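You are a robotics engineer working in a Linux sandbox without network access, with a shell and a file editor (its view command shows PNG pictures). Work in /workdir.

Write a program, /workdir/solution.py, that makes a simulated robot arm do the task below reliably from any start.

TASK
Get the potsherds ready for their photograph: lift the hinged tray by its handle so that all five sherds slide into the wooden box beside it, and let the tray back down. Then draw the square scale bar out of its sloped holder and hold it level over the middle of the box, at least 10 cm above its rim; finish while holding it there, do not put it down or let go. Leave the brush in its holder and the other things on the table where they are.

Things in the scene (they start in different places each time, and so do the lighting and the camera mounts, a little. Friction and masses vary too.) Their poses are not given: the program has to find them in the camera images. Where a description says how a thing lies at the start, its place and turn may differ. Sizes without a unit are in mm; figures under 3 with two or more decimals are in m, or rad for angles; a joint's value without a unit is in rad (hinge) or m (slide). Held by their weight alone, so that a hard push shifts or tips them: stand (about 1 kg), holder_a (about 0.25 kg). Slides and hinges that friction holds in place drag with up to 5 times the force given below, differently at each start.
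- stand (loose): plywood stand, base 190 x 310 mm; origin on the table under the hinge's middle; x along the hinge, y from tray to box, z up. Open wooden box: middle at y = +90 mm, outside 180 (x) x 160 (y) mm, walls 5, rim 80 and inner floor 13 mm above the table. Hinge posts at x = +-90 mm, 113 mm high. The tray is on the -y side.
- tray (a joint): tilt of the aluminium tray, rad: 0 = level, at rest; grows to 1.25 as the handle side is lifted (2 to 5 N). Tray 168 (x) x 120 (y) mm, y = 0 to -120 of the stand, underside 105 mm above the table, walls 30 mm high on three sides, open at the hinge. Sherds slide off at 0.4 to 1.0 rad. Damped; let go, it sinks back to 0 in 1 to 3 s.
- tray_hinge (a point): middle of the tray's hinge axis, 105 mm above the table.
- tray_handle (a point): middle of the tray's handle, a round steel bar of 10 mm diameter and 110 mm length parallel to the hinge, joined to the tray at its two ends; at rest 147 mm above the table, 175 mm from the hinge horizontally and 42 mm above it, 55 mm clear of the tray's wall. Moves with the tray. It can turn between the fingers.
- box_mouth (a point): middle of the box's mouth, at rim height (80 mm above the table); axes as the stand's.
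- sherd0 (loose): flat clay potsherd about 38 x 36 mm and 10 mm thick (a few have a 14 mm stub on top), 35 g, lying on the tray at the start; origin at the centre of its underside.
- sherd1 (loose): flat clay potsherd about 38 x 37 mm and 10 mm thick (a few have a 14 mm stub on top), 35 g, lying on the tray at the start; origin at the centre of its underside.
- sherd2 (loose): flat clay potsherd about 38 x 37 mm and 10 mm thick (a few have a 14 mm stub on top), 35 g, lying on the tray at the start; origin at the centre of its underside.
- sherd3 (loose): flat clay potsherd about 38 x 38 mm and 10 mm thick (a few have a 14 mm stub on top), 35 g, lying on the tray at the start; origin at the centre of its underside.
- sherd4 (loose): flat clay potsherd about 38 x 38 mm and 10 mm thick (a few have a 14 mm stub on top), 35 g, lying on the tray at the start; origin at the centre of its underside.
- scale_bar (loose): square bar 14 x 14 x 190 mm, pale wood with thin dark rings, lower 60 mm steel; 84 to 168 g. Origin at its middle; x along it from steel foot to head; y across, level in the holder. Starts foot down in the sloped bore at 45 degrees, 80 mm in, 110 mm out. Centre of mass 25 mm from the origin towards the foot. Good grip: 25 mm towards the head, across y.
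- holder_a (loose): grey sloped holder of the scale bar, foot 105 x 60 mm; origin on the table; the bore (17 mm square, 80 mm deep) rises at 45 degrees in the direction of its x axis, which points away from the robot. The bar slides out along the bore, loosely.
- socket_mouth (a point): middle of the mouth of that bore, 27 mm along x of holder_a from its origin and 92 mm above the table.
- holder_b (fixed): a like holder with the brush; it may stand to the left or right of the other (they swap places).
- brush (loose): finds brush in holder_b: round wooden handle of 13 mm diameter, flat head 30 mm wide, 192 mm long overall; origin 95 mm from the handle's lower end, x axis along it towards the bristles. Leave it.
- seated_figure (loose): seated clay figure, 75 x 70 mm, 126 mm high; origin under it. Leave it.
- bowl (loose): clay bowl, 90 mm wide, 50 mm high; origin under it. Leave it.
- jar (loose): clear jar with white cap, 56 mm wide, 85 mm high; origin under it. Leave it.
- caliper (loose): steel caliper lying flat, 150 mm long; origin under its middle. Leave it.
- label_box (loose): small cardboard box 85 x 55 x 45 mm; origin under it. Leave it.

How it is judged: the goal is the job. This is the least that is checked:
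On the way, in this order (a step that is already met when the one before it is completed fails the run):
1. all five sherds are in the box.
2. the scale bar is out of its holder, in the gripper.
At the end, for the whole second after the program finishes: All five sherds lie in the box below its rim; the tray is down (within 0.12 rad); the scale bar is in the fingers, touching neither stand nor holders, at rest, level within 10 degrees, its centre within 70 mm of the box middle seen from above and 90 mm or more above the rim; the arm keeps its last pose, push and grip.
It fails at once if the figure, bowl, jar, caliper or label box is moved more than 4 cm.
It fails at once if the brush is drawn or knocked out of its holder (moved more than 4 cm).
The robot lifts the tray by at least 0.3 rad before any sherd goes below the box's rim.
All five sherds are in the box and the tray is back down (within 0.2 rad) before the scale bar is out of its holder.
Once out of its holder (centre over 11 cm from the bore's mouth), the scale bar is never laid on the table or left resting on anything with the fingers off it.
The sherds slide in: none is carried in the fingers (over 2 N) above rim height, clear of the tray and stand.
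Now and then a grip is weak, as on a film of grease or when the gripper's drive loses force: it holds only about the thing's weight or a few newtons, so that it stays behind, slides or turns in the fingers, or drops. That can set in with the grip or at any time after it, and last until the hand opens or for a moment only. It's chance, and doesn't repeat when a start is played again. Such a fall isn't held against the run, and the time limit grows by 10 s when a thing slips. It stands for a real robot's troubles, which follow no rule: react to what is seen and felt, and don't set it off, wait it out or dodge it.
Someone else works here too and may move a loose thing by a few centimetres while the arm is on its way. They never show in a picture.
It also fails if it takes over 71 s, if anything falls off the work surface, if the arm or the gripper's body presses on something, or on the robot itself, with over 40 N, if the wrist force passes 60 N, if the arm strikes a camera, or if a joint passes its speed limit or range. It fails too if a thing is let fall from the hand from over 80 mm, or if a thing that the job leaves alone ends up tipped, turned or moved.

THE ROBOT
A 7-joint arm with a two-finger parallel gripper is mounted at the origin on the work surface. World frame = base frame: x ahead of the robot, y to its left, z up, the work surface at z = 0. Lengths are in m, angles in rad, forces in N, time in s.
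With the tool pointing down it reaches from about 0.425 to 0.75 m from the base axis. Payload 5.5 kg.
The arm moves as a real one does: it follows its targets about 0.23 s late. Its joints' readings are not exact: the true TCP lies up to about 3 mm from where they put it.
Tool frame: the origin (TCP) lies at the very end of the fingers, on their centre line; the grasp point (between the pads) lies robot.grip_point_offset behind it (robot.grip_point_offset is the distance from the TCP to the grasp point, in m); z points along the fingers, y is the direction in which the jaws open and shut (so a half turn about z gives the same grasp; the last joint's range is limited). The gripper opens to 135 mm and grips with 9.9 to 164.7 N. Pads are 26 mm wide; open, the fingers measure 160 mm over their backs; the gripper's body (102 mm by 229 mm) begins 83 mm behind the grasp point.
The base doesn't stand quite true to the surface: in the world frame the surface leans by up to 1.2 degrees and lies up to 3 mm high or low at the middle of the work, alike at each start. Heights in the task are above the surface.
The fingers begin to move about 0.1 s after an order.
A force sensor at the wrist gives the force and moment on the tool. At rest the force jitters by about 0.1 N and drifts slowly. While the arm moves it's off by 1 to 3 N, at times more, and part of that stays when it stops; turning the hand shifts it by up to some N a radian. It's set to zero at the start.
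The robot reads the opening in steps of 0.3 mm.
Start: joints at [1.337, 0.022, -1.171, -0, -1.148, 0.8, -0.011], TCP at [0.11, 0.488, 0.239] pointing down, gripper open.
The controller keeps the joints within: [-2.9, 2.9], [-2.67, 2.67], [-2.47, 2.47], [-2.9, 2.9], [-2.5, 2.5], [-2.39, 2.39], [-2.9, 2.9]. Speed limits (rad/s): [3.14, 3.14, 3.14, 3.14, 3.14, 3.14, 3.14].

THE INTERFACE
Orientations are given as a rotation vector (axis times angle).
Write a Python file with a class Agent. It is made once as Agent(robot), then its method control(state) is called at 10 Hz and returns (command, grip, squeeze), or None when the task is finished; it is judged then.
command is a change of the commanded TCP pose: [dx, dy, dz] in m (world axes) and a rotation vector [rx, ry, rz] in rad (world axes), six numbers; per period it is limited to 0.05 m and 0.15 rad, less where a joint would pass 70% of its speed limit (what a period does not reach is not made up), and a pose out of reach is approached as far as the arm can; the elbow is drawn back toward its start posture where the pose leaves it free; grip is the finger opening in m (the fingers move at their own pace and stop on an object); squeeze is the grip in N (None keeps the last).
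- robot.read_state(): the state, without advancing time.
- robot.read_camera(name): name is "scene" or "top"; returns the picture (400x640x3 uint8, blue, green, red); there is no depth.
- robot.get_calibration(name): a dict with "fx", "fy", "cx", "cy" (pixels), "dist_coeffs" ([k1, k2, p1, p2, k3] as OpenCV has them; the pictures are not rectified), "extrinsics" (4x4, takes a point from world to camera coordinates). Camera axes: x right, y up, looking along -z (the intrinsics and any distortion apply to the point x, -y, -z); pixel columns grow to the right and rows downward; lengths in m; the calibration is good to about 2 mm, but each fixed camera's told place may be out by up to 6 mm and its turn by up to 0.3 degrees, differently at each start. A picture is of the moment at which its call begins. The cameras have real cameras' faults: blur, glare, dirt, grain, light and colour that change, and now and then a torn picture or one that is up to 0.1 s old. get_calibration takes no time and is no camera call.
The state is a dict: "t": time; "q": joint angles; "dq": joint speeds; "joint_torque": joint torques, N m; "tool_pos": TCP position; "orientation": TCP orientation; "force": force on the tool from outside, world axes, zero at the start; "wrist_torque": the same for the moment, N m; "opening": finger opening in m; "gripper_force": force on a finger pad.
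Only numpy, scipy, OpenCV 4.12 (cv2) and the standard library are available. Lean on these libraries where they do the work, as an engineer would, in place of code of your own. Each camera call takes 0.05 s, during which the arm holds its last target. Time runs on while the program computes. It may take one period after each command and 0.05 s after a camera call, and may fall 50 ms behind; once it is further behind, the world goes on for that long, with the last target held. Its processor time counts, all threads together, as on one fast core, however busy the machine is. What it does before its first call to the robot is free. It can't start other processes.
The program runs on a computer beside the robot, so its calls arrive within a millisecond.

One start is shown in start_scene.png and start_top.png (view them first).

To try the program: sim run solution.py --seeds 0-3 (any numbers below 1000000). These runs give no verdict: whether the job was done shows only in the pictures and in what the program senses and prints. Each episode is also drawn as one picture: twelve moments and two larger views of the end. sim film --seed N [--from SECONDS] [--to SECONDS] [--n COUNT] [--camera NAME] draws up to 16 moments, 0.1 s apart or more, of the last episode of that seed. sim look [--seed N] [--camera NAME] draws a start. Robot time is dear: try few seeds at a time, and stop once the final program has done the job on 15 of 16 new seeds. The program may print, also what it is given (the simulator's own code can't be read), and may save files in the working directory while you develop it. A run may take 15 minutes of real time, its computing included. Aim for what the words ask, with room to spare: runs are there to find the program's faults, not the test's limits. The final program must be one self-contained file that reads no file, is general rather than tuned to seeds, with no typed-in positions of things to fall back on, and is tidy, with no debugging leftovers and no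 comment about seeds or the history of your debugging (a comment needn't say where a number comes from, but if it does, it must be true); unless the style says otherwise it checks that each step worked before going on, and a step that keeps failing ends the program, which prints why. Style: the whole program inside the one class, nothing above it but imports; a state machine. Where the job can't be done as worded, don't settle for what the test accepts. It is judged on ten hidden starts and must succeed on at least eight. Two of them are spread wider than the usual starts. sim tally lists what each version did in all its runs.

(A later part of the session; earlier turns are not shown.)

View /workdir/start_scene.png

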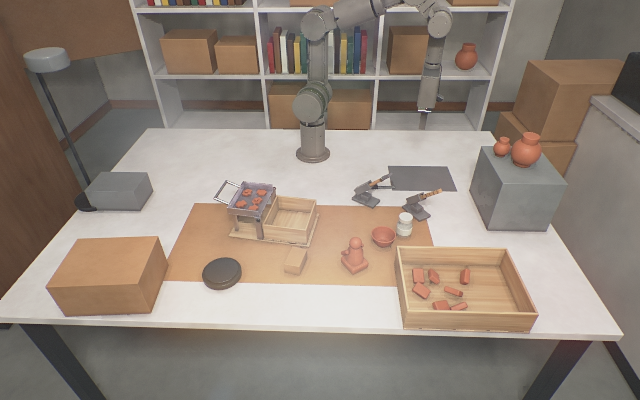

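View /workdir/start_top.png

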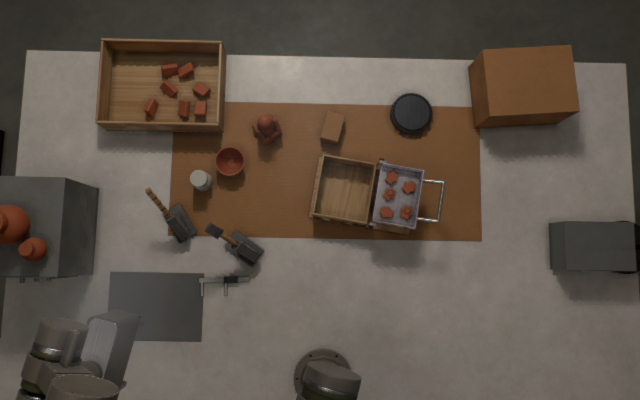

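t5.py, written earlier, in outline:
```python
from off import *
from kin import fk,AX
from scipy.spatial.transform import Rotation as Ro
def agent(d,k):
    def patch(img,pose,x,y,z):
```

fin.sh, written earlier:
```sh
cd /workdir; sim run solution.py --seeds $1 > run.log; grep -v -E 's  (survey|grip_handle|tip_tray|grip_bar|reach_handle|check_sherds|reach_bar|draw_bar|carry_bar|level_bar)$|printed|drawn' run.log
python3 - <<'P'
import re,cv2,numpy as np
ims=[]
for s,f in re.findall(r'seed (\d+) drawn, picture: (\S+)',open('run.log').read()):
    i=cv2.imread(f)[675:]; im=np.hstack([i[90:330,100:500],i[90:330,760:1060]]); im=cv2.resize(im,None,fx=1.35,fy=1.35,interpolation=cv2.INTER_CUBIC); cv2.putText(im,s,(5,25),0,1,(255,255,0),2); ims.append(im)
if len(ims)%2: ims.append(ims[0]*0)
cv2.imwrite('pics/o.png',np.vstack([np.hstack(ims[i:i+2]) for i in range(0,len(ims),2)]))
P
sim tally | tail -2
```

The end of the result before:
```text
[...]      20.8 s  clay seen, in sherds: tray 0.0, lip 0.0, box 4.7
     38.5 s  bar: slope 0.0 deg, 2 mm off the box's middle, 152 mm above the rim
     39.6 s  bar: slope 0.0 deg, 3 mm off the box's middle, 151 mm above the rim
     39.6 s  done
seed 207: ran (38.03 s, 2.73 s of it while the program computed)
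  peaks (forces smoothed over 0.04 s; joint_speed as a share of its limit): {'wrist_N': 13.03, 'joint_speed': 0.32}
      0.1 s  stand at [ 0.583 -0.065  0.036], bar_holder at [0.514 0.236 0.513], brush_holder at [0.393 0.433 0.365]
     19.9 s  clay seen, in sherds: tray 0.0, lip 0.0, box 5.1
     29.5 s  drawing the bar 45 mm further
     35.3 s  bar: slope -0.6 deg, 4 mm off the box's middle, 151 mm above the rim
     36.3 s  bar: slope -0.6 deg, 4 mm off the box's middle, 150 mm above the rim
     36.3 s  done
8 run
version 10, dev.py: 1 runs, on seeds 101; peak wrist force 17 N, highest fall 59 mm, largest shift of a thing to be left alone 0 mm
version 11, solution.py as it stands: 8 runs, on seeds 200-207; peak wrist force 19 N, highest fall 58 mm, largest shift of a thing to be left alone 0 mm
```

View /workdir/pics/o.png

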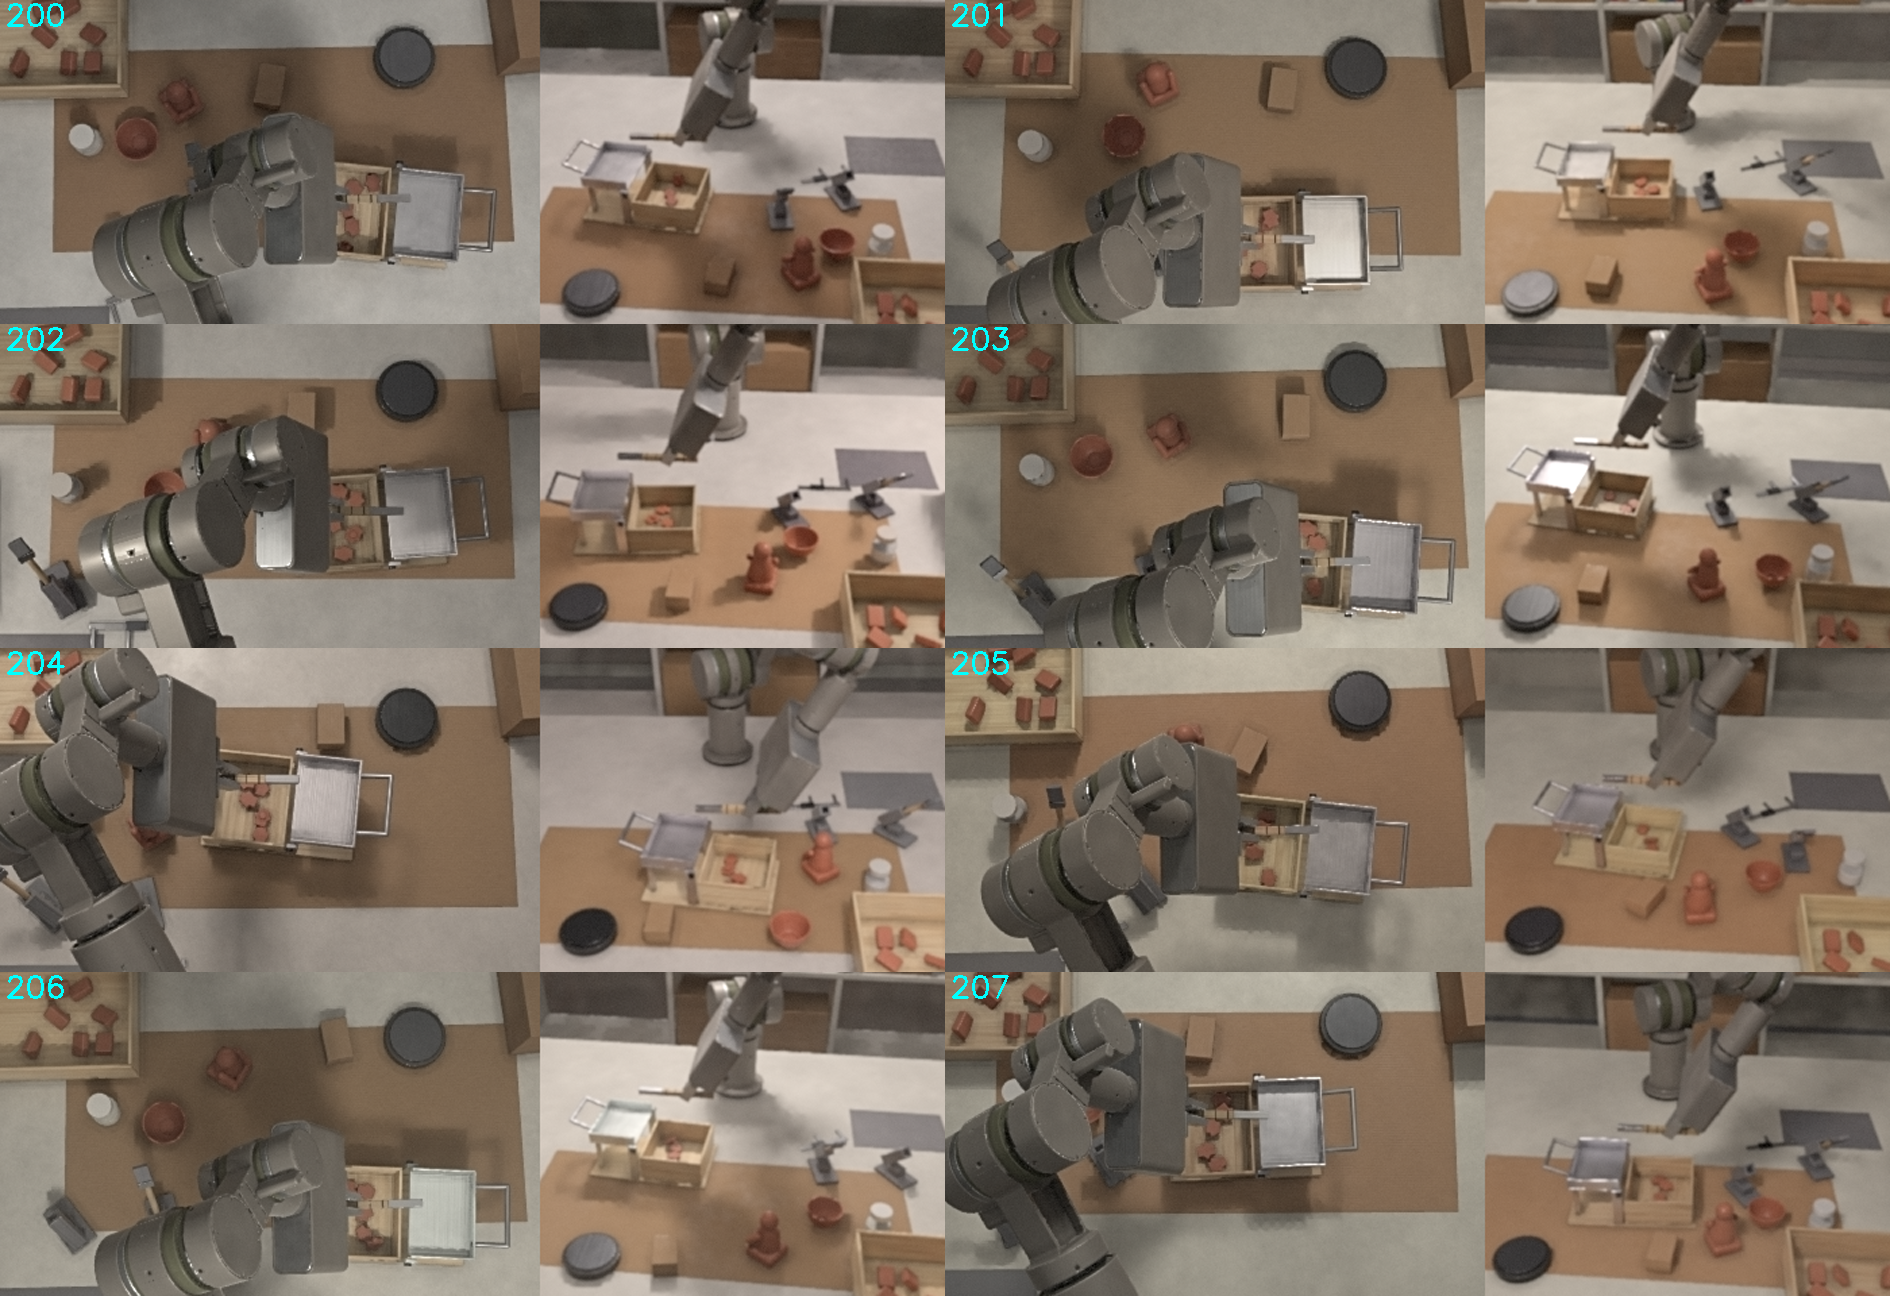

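```bash
cd /workdir; bash fin.sh 208-215 | grep -v "2[34][0-9] mm above"; sed -n 1,300p solution.py
```

View /workdir/pics/o.png

```text
seed 208: ran (38.53 s, 2.33 s of it while the program computed)
  peaks (forces smoothed over 0.04 s; joint_speed as a share of its limit): {'wrist_N': 17.25, 'joint_speed': 0.35}
      0.1 s  stand at [ 0.494 -0.153  0.01 ], bar_holder at [0.415 0.185 0.068], brush_holder at [0.554 0.313 0.158]
     20.4 s  clay seen, in sherds: tray 0.0, lip 0.0, box 4.5
     29.7 s  drawing the bar 45 mm further
     35.9 s  bar: slope 0.5 deg, 3 mm off the box's middle, 151 mm above the rim
     36.8 s  bar: slope 0.0 deg, 2 mm off the box's middle, 150 mm above the rim
     36.8 s  done
seed 209: ran (41.03 s, 2.83 s of it while the program computed)
  peaks (forces smoothed over 0.04 s; joint_speed as a share of its limit): {'wrist_N': 16.76, 'joint_speed': 0.35}
      0.1 s  stand at [ 0.598 -0.218 -0.196], bar_holder at [0.452 0.415 0.308], brush_holder at [0.435 0.084 0.08 ]
     20.6 s  clay seen, in sherds: tray 0.0, lip 0.0, box 4.1
     31.6 s  drawing the bar 45 mm further
     38.3 s  bar: slope -0.6 deg, 5 mm off the box's middle, 152 mm above the rim
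     39.3 s  bar: slope -1.7 deg, 4 mm off the box's middle, 152 mm above the rim
     39.3 s  done
seed 210: ran (37.26 s, 2.16 s of it while the program computed)
  peaks (forces smoothed over 0.04 s; joint_speed as a share of its limit): {'wrist_N': 14.85, 'joint_speed': 0.35}
      0.1 s  stand at [ 0.594 -0.007  0.052], bar_holder at [0.344 0.248 0.271], brush_holder at [0.53  0.283 0.32 ]
     19.5 s  clay seen, in sherds: tray 0.0, lip 0.0, box 4.8
     28.6 s  drawing the bar 45 mm further
     34.6 s  bar: slope -1.7 deg, 11 mm off the box's middle, 153 mm above the rim
     35.5 s  bar: slope -1.7 deg, 4 mm off the box's middle, 154 mm above the rim
     35.5 s  done
seed 211: ran (39.36 s, 2.66 s of it while the program computed)
  peaks (forces smoothed over 0.04 s; joint_speed as a share of its limit): {'wrist_N': 9.71, 'joint_speed': 0.35}
      0.1 s  stand at [ 0.466 -0.2    0.048], bar_holder at [0.46  0.207 0.188], brush_holder at [0.424 0.389 0.736]
     20.6 s  clay seen, in sherds: tray 0.0, lip 0.0, box 4.8
     30.3 s  drawing the bar 45 mm further
     36.6 s  bar: slope -1.2 deg, 2 mm off the box's middle, 152 mm above the rim
     37.6 s  bar: slope -1.1 deg, 1 mm off the box's middle, 151 mm above the rim
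     37.6 s  done
seed 212: ran (39.37 s, 2.37 s of it while the program computed)
  peaks (forces smoothed over 0.04 s; joint_speed as a share of its limit): {'wrist_N': 9.38, 'joint_speed': 0.36}
      0.1 s  stand at [ 0.585 -0.202  0.114], bar_holder at [ 0.462  0.2   -0.089], brush_holder at [0.358 0.373 0.635]
     20.8 s  clay seen, in sherds: tray 0.0, lip 0.0, box 3.5
     30.2 s  drawing the bar 45 mm further
     36.7 s  bar: slope -0.6 deg, 1 mm off the box's middle, 151 mm above the rim
     37.6 s  bar: slope -1.1 deg, 1 mm off the box's middle, 150 mm above the rim
     37.6 s  done
seed 213: ran (38.82 s, 2.42 s of it while the program computed)
  peaks (forces smoothed over 0.04 s; joint_speed as a share of its limit): {'wrist_N': 25.08, 'joint_speed': 0.3}
      0.1 s  stand at [ 0.423 -0.213 -0.038], bar_holder at [0.442 0.062 0.367], brush_holder at [0.397 0.434 0.8  ]
     20.5 s  clay seen, in sherds: tray 0.0, lip 0.0, box 3.9
     30.1 s  drawing the bar 45 mm further
     36.1 s  bar: slope -1.6 deg, 6 mm off the box's middle, 150 mm above the rim
     37.1 s  bar: slope 0.1 deg, 0 mm off the box's middle, 151 mm above the rim
     37.1 s  done
seed 214: ran (38.78 s, 2.67 s of it while the program computed)
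  peaks (forces smoothed over 0.04 s; joint_speed as a share of its limit): {'wrist_N': 9.46, 'joint_speed': 0.31}
      0.1 s  stand at [ 0.562 -0.185  0.162], bar_holder at [0.425 0.066 0.08 ], brush_holder at [0.511 0.452 0.473]
     20.8 s  clay seen, in sherds: tray 0.0, lip 0.0, box 4.1
     29.8 s  drawing the bar 45 mm further
     36.0 s  bar: slope 0.0 deg, 0 mm off the box's middle, 151 mm above the rim
     36.9 s  bar: slope 0.0 deg, 1 mm off the box's middle, 150 mm above the rim
     36.9 s  done
seed 215: ran (38.09 s, 1.89 s of it while the program computed)
  peaks (forces smoothed over 0.04 s; joint_speed as a share of its limit): {'wrist_N': 16.81, 'joint_speed': 0.35}
      0.1 s  stand at [ 0.509 -0.132  0.138], bar_holder at [0.382 0.196 0.021], brush_holder at [0.388 0.394 0.845]
     19.9 s  clay seen, in sherds: tray 0.0, lip 0.0, box 4.8
     29.2 s  drawing the bar 45 mm further
     35.5 s  bar: slope -1.7 deg, 1 mm off the box's middle, 150 mm above the rim
     36.3 s  bar: slope -1.1 deg, 1 mm off the box's middle, 150 mm above the rim
     36.3 s  done
8 run
version 10, dev.py: 1 runs, on seeds 101; peak wrist force 17 N, highest fall 59 mm, largest shift of a thing to be left alone 0 mm
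version 11, solution.py as it stands: 16 runs, on seeds 200-215; peak wrist force 25 N, highest fall 60 mm, largest shift of a thing to be left alone 0 mm
import itertools

import cv2
import numpy as np
from scipy import ndimage
from scipy.spatial.transform import Rotation


class Agent:
    """Tips the sherds into the box, then holds the scale bar level above it.

    A state machine: each state is a generator that yields once per control
    period and returns the name of the next state. Things are found by fitting
    the edges of block models to the pictures of both cameras. A pose on the
    table is (x, y, yaw), a frame is (axes, origin). Units are m, rad, N and s,
    but block models are written in mm.
    """

    CAMERAS = ("top", "scene")
    PERIOD = 0.1
    MAX_RETRIES = 3
    UP = np.array([0.0, 0.0, 1.0])

    # The work surface, z = a + b x + c y in the world frame, measured by touch.
    SURFACE = (-0.0118, 0.0158, 0.0064)
    TRAVEL_HEIGHT = 0.26
    CARRY_HEIGHT = 0.31     # even a bar that hangs from the fingers clears the brush

    # The arm, from a fit to its joint and tool readings.
    SHOULDER = np.array([0.0, 0.0, 0.28])
    ARM_LENGTH = 0.86       # shoulder to wrist, a little short of full stretch
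    WRIST_LENGTH = 0.415    # wrist to TCP

    # The stand, in its own frame.
    HINGE = np.array([0.0, 0.0, 0.105])
    HANDLE_ARM = np.array([0.0, -0.175, 0.042])
    BOX_MOUTH = np.array([0.0, 0.09, 0.08])
    HANDLE_WIDTH = 0.010
    TRAY_TILT = 1.15
    RELEASE_TILT = 0.08     # the handle rolls in the fingers, so the tray sinks the last bit alone
    SHERD_AREA = 0.0009

    # The holder, in its own frame, and the scale bar.
    MOUTH = np.array([0.027, 0.0, 0.092])
    BORE = Rotation.from_euler("y", -np.pi / 4).as_matrix()
    BAR_MIDDLE = MOUTH + 0.015 * BORE[:, 0]
    BAR_WIDTH = 0.014
    BAR_GRIP = 0.025        # from the bar's middle towards its head
    BAR_BALANCE = -0.025
    GRIP_LEAN = 0.26        # upright enough for the gripper's body to clear the brush
    DRAW_LENGTH = 0.105
    SHOW_HEIGHT = 0.15      # of the bar above the box's rim

    OPEN = 0.054
    HANDLE_SQUEEZE = 25.0
    BAR_SQUEEZE = 80.0
    FEEBLE_GRIP = 8.0

    def __init__(self, robot):
        cv2.setNumThreads(1)
        self.robot = robot
        self.lean = Rotation.align_vectors(
            [[-self.SURFACE[1], -self.SURFACE[2], 1]], [self.UP])[0].as_matrix()
        self.models = self.build_models()
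        self.projection, self.eye = {}, {}
        for camera in self.CAMERAS:
            cal = robot.get_calibration(camera)
            lens = np.array([[cal["fx"], 0, -cal["cx"]], [0, -cal["fy"], -cal["cy"]], [0, 0, -1]])
            self.projection[camera] = lens @ cal["extrinsics"][:3]
            self.eye[camera] = np.linalg.inv(cal["extrinsics"])[:3, 3]

        self.state = robot.read_state()
        self.target_rot, self.target_pos = self.commanded = self.tool_frame()
        self.opening, self.squeeze = self.OPEN, self.HANDLE_SQUEEZE
        self.pictures, self.edges = {}, {}
        self.edges_before = None    # the view with the arm aside and the bar in its holder
        self.poses = {}
        self.clay_level = None
        self.loose_bar = None       # frame of a dropped bar in the world
        self.gripped_bar = None     # frame of the bar in the tool's frame, as first gripped
        self.held_bar = None        # the same, as last seen
        self.retries = {}
        self.machine = self.run()

    # ------------------------------------------------------------ state machine

    def control(self, state):
        self.state = state
        if next(self.machine, "finished") == "finished":
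            return None
        (rot, pos), self.commanded = self.commanded, (self.target_rot, self.target_pos)
        turn = Rotation.from_matrix(self.target_rot @ rot.T).as_rotvec()
        return np.r_[self.target_pos - pos, turn], self.opening, self.squeeze

    def run(self):
        states = {state.__name__: state for state in (
            self.survey, self.reach_handle, self.grip_handle, self.tip_tray, self.check_sherds,
            self.reach_bar, self.grip_bar, self.draw_bar, self.carry_bar, self.level_bar,
            self.cradle_bar, self.find_bar, self.pick_up_bar)}
        name = "survey"
        while name in states:
            self.say(name)
            name = yield from states[name]()
        self.say(name)

    def say(self, text):
        print(f"{self.state['t']:5.1f} s  {text}")

    def retry(self, name, reason):
        """The given state, or the end if the same thing has gone wrong too often."""
        self.say(reason)
        self.retries[reason] = self.retries.get(reason, 0) + 1
        return name if self.retries[reason] <= self.MAX_RETRIES else f"gave up: {reason}"

    # --------------------------------------------------------- states: the tray

    def survey(self):
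        """Find the stand and the holders, and bring the two cameras into agreement."""
        yield
        self.look(3)
        self.align_top_camera()
        stand = max((self.examine("stand", guess) for guess in
                     self.sweep(self.edges["top"], "stand", np.arange(-1.2, 1.2, 0.07), 3)),
                    key=lambda found: found["score"])
        if stand["score"] < 0.24:
            return self.retry("survey", "the stand is not to be seen")
        self.poses["stand"] = stand["top"]
        holders = self.find_holders()
        if holders is None:
            return self.retry("survey", "the two holders are not to be seen")
        self.poses["bar_holder"], self.poses["brush_holder"] = (found["top"] for found in holders)
        things = stand, *holders
        self.shift_camera("scene", [found["top"] for found in things], [found["scene"] for found in things])
        metal, clay = np.percentile(self.redness("tray"), [30, 90])
        self.clay_level = metal + 0.6 * (clay - metal)
        self.say(", ".join(f"{name} at {np.round(pose, 3)}" for name, pose in self.poses.items()))
        return "reach_handle"

    def reach_handle(self):
        self.squeeze = self.HANDLE_SQUEEZE
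        if not (yield from self.approach("stand", self.handle_grasp)):
            return self.retry("reach_handle", "the stand has been moved")
        return "grip_handle"

    def grip_handle(self):
        if (yield from self.close_on(self.HANDLE_WIDTH, self.HANDLE_SQUEEZE)):
            return "tip_tray"
        yield from self.let_go()
        return self.retry("reach_handle", "no firm grip on the handle")

    def tip_tray(self):
        """Lead the handle up its arc and down again, giving way to forces along the radius."""
        start, rest_force = self.target_pos, self.state["force"]
        rot, _ = self.frame(self.poses["stand"])
        raising = np.r_[self.TRAY_TILT * self.ramp(3.8), np.full(8, self.TRAY_TILT)]
        lowering = self.TRAY_TILT - (self.TRAY_TILT - self.RELEASE_TILT) * self.ramp(2.8)
        give, steps = 0.0, 0
        for angle in np.r_[raising, lowering]:
            if not self.holds(self.HANDLE_WIDTH):
                break
            arm = rot @ self.turn("x", -angle) @ self.HANDLE_ARM
            outward = arm / np.linalg.norm(arm)
            push = (self.state["force"] - rest_force) @ outward
            give += 1.5e-5 * (push - np.clip(push, -3, 3))
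            self.target_pos = start + arm - rot @ self.HANDLE_ARM + give * outward
            steps += 1
            yield
        yield from self.wait(0.2)
        yield from self.let_go()
        if steps >= len(raising):
            return "check_sherds"
        if not (yield from self.await_tray()):
            return "gave up: the tray does not sink back"
        return self.retry("reach_handle", "the handle slipped out of the fingers")

    def check_sherds(self):
        yield from self.stand_aside()
        if not (yield from self.await_tray()):
            return "gave up: the tray does not sink back"
        clay = {part: self.clay_area(part) / self.SHERD_AREA for part in ("tray", "lip", "box")}
        self.say("clay seen, in sherds: " + ", ".join(f"{part} {n:.1f}" for part, n in clay.items()))
        if clay["tray"] > 0.25 or clay["lip"] > 0.12 or clay["box"] < 1.0:
            return self.retry("reach_handle", "not all sherds are in the box")
        self.track("bar_holder")
        self.edges_before = dict(self.edges)
        return "reach_bar"

    # ---------------------------------------------------- states: the scale bar

    def reach_bar(self):
        if not (yield from self.approach("bar_holder", self.bar_grasp)):
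            return self.retry("reach_bar", "the bar's holder has been moved")
        return "grip_bar"

    def grip_bar(self):
        if (yield from self.close_on(self.BAR_WIDTH, self.BAR_SQUEEZE)):
            self.note_held_bar(self.holstered_bar())
            return "draw_bar"
        yield from self.let_go()
        return self.retry("reach_bar", "no firm grip on the scale bar")

    def draw_bar(self):
        start, along = self.target_pos, self.holstered_bar()[0][:, 0]

        def feeble():
            return self.holds(self.BAR_WIDTH) and self.state["gripper_force"] < self.FEEBLE_GRIP

        for _ in self.move(start + self.DRAW_LENGTH * along, speed=0.06):
            yield
            if feeble() and (self.target_pos - start) @ along < 0.07:
                yield from self.only_while(feeble, self.move(start, speed=0.06))
                yield from self.wait(0.3)
                yield from self.let_go()
                return self.retry("reach_bar", "the grip on the scale bar gave way")
        yield from self.wait(0.3)
        if not self.holds(self.BAR_WIDTH):
            return self.lost_bar()
        # A bar that slid in the fingers may still have its foot in the bore. If that
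        # cannot be seen, as when the bar points at the camera, draw on to be sure.
        sight = self.eye["scene"] - self.target_pos
        seen = self.measure_held_bar(0.1) if along @ sight < 0.87 * np.linalg.norm(sight) else None
        further = (self.held_bar[1] - seen[1]) @ self.held_bar[0][:, 0] if seen else 0.045
        if further > 0.015 and self.within_reach(self.target_rot, self.target_pos + further * along):
            self.say(f"drawing the bar {1000 * further:.0f} mm further")
            yield from self.move(self.target_pos + further * along, speed=0.06)
        return "carry_bar"

    def carry_bar(self):
        tool, pos = self.show_frame()
        # Rising a little towards the base spares the arm a full stretch.
        for way, rot in ((0.96 * self.target_pos, None), (pos, tool)):
            if not (yield from self.carry(np.r_[way[:2], self.CARRY_HEIGHT], rot, 0.2)):
                return self.lost_bar()
        return "level_bar"

    def level_bar(self):
        """Measure the bar in the fingers and correct the hand, until two looks running are good."""
        good_looks, turns = 0, 0
        for _ in range(7):
            if not (yield from self.carry_to_rest()):
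                return self.lost_bar()
            seen = self.measure_held_bar(1.8)
            if seen is None:
                self.say("the bar is not to be seen in the fingers")
                continue
            self.held_bar = seen
            self.track("stand")
            slope, aside, height = self.report_placing()
            if abs(slope) < 0.06 and aside < 0.025 and abs(height - self.SHOW_HEIGHT) < 0.025:
                good_looks += 1
                if good_looks == 2:
                    return "done"
                continue
            good_looks, turns = 0, turns + (abs(slope) > 0.15)
            tool, pos = self.show_frame()
            if turns > 1 or tool[2, 2] > -0.5:
                break
            for way, rot in ((np.r_[pos[:2], self.target_pos[2]], tool), (pos, None)):
                if not (yield from self.carry(way, rot, 0.1)):
                    return self.lost_bar()
        return "cradle_bar"

    def cradle_bar(self):
        """For a bar that turns in the fingers: with one jaw below it, it lies level at any turn."""
        rot, origin = self.frame(self.poses["stand"])
        mouth = origin + rot @ self.BOX_MOUTH
        side = self.hand_side()
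        heading = np.arctan2(mouth[1], mouth[0]) - side * 1.1
        tool = self.pointing_down(heading, np.pi / 2) @ self.turn("z", -side * np.pi / 2)
        pos = self.tcp(np.r_[mouth[:2], self.CARRY_HEIGHT + 0.03], tool)
        for way, rot in ((np.r_[self.target_pos[:2], pos[2]], None), (pos, tool)):
            if not (yield from self.carry(way, rot, 0.1)):
                return self.lost_bar()
        if not (yield from self.carry_to_rest()):
            return self.lost_bar()
        self.held_bar = self.measure_held_bar(1.8) or self.held_bar
        if self.report_placing()[1] > 0.04:
            pos = np.r_[mouth[:2] - (tool @ self.held_bar[1])[:2], pos[2]]
            if not ((yield from self.carry(pos, None, 0.05)) and (yield from self.carry_to_rest())):
                return self.lost_bar()
        return "done"

    def lost_bar(self):
        return self.retry("find_bar", "the scale bar slipped out of the fingers")

    def find_bar(self):
        yield from self.let_go()
        yield from self.stand_aside()
        self.look(3)
        self.track("stand")
        self.track("bar_holder")
        score, self.loose_bar = self.search_loose_bar()
        if score > 0.2:
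            return "pick_up_bar"
        if self.bar_is_holstered():
            return "reach_bar"
        return self.retry("find_bar", "the scale bar is not to be seen")

    def pick_up_bar(self):
        grasp = self.loose_bar_grasp()
```

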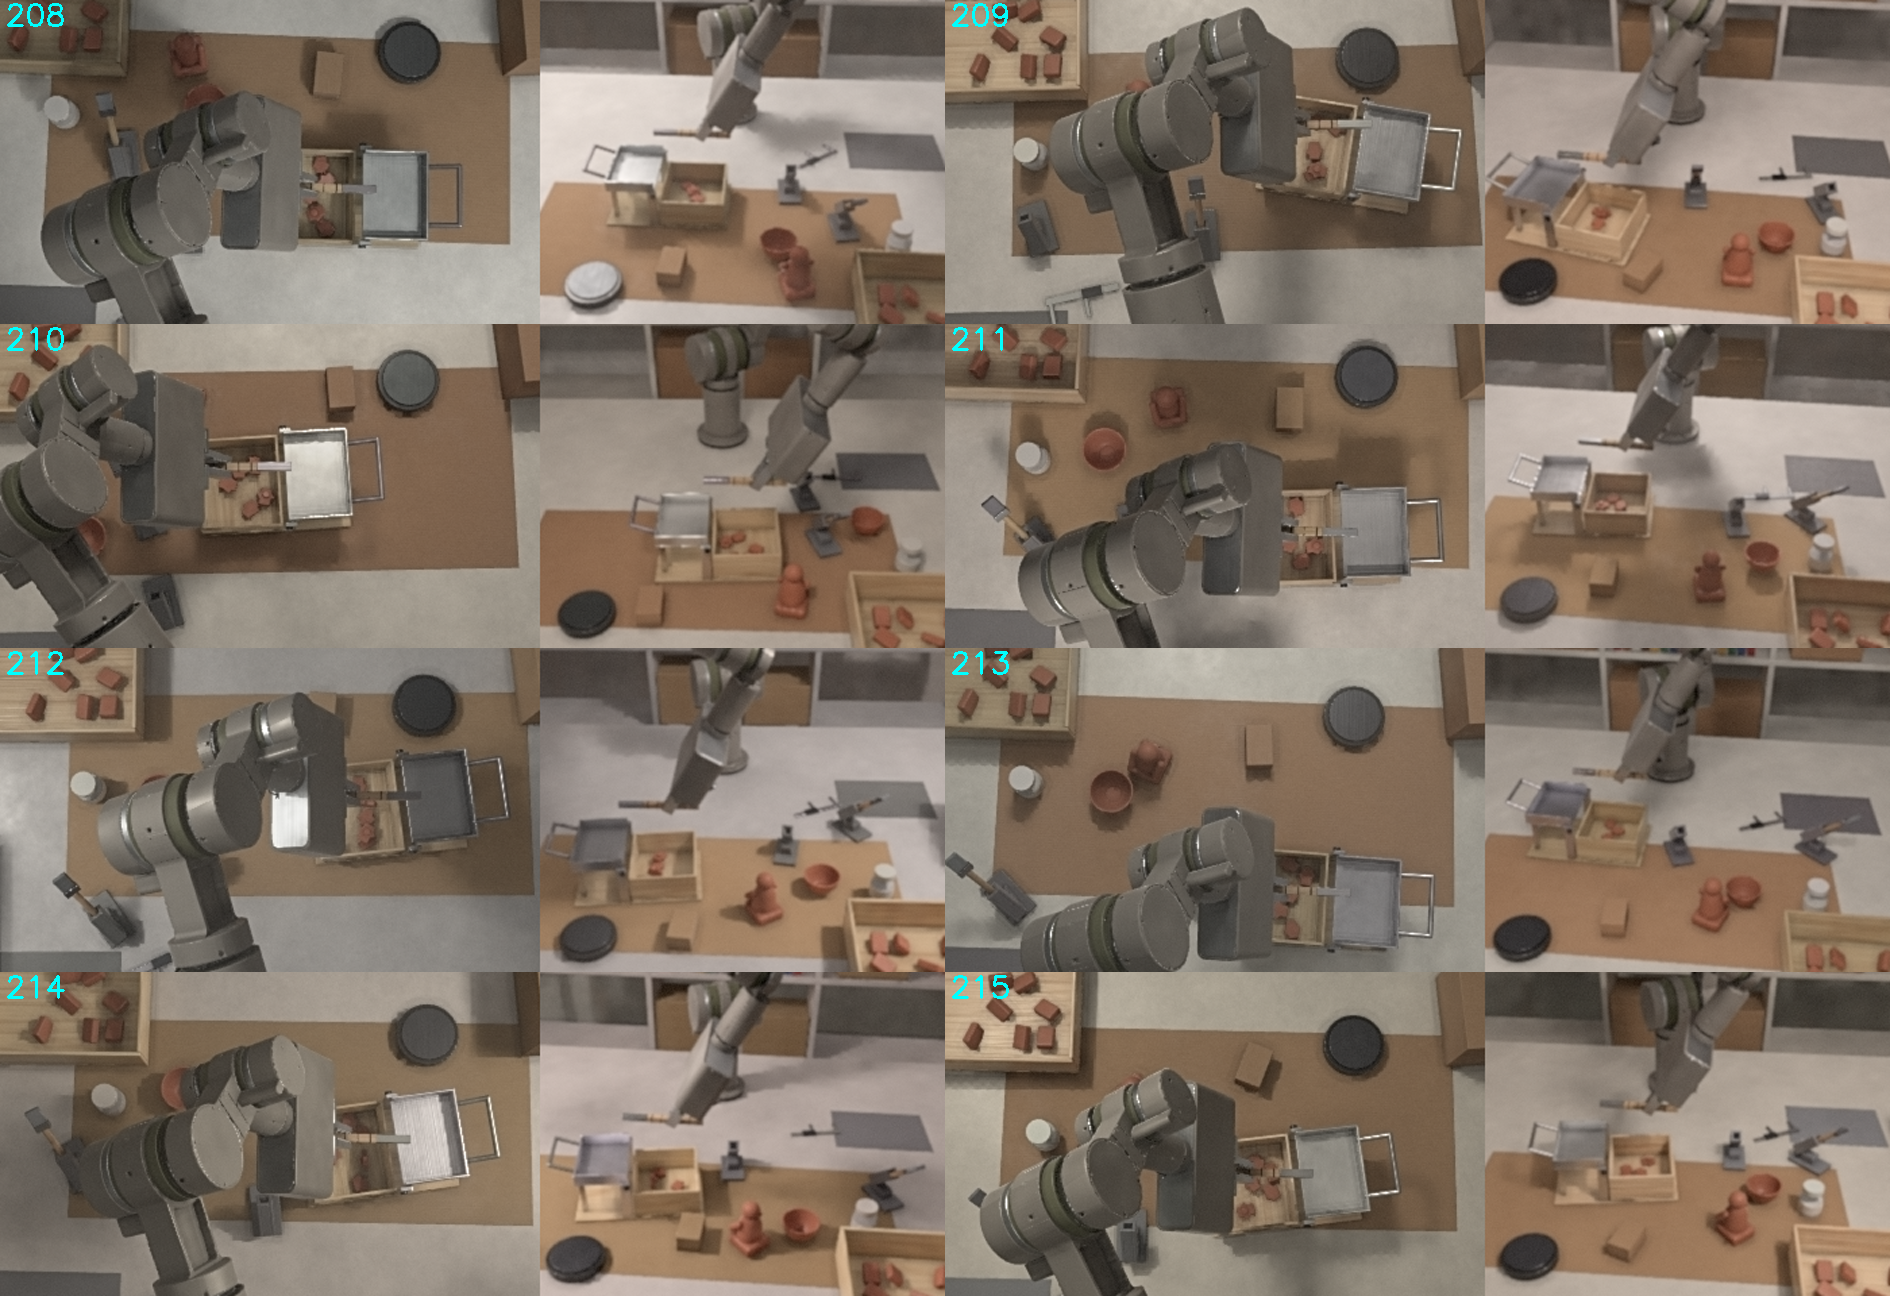

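```bash
cd /workdir; cat > t13.py <<'E'
from t5 import *
from scipy.spatial.transform import Rotation
def play(a,g):
    try:
        while 1:
            next(g); a.state=dict(a.state,tool_pos=a.target_pos,orientation=Rotation.from_matrix(a.target_rot).as_rotvec(),dq=np.zeros(7),opening=0.0135,gripper_force=80.)
    except StopIteration as e: return e.value
for s in(5,6,7):
    d=pickle.load(open(f'logs/s{s}.pkl','rb')); ref=agent(d,[k for k in d['K'] if k['stage']=='check_sherds'][-1])
    for k in [k for k in d['K'] if k['stage']=='find_bar']:
        a=agent(d,k); a.look=lambda n:0; a.edges_before=ref.edges; r=play(a,a.find_bar()); g=a.loose_bar_grasp()
        print(s,r,g and (g[0][:,2],g[1]),play(a,a.pick_up_bar()),play(a,a.carry_bar()) if g else '')
for s in(4,10,12):
    d=pickle.load(open(f'logs/s{s}.pkl','rb')); k=[k for k in d['K'] if k['stage']=='level_bar'][-1]; kc=[k for k in d['K'] if k['stage']=='cradle_bar'][0]
    a=agent(d,k); a.look=lambda n:0; tool,pos=a.bar_grasp(); b=a.holstered_bar(); a.held_bar=a.gripped_bar=(a.turn('y',np.arctan2(-(tool.T@b[0])[2,0],(tool.T@b[0])[0,0])),tool.T@(b[1]-pos))
    r=play(a,a.level_bar()); a.edges=agent(d,kc).edges; print(s,r,play(a,a.cradle_bar()))
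E
python3 t13.py; grep -n -i -E "seed|dbg|open\(|pickle" solution.py; sim tally | tail -1
```

```text
5 pick_up_bar (array([ 0.,  0., -1.]), array([ 0.599, -0.1  ,  0.035])) carry_bar level_bar
6 pick_up_bar (array([ 0., -0., -1.]), array([0.641, 0.044, 0.074])) carry_bar level_bar
7 pick_up_bar (array([ 0.,  0., -1.]), array([0.683, 0.254, 0.084])) carry_bar level_bar
7 pick_up_bar (array([ 0.,  0., -1.]), array([0.671, 0.284, 0.061])) carry_bar level_bar
 33.3 s  bar: slope 40.8 deg, 1 mm off the box's middle, 223 mm above the rim
 33.3 s  bar: slope 0.0 deg, 37 mm off the box's middle, 262 mm above the rim
4 cradle_bar done
 32.1 s  bar: slope 67.1 deg, 18 mm off the box's middle, 213 mm above the rim
 32.1 s  bar: slope -0.0 deg, 37 mm off the box's middle, 263 mm above the rim
10 cradle_bar done
 34.3 s  bar: slope 41.9 deg, 6 mm off the box's middle, 134 mm above the rim
 34.3 s  bar: slope 0.0 deg, 33 mm off the box's middle, 262 mm above the rim
12 cradle_bar done
version 11, solution.py as it stands: 16 runs, on seeds 200-215; peak wrist force 25 N, highest fall 60 mm, largest shift of a thing to be left alone 0 mm
```

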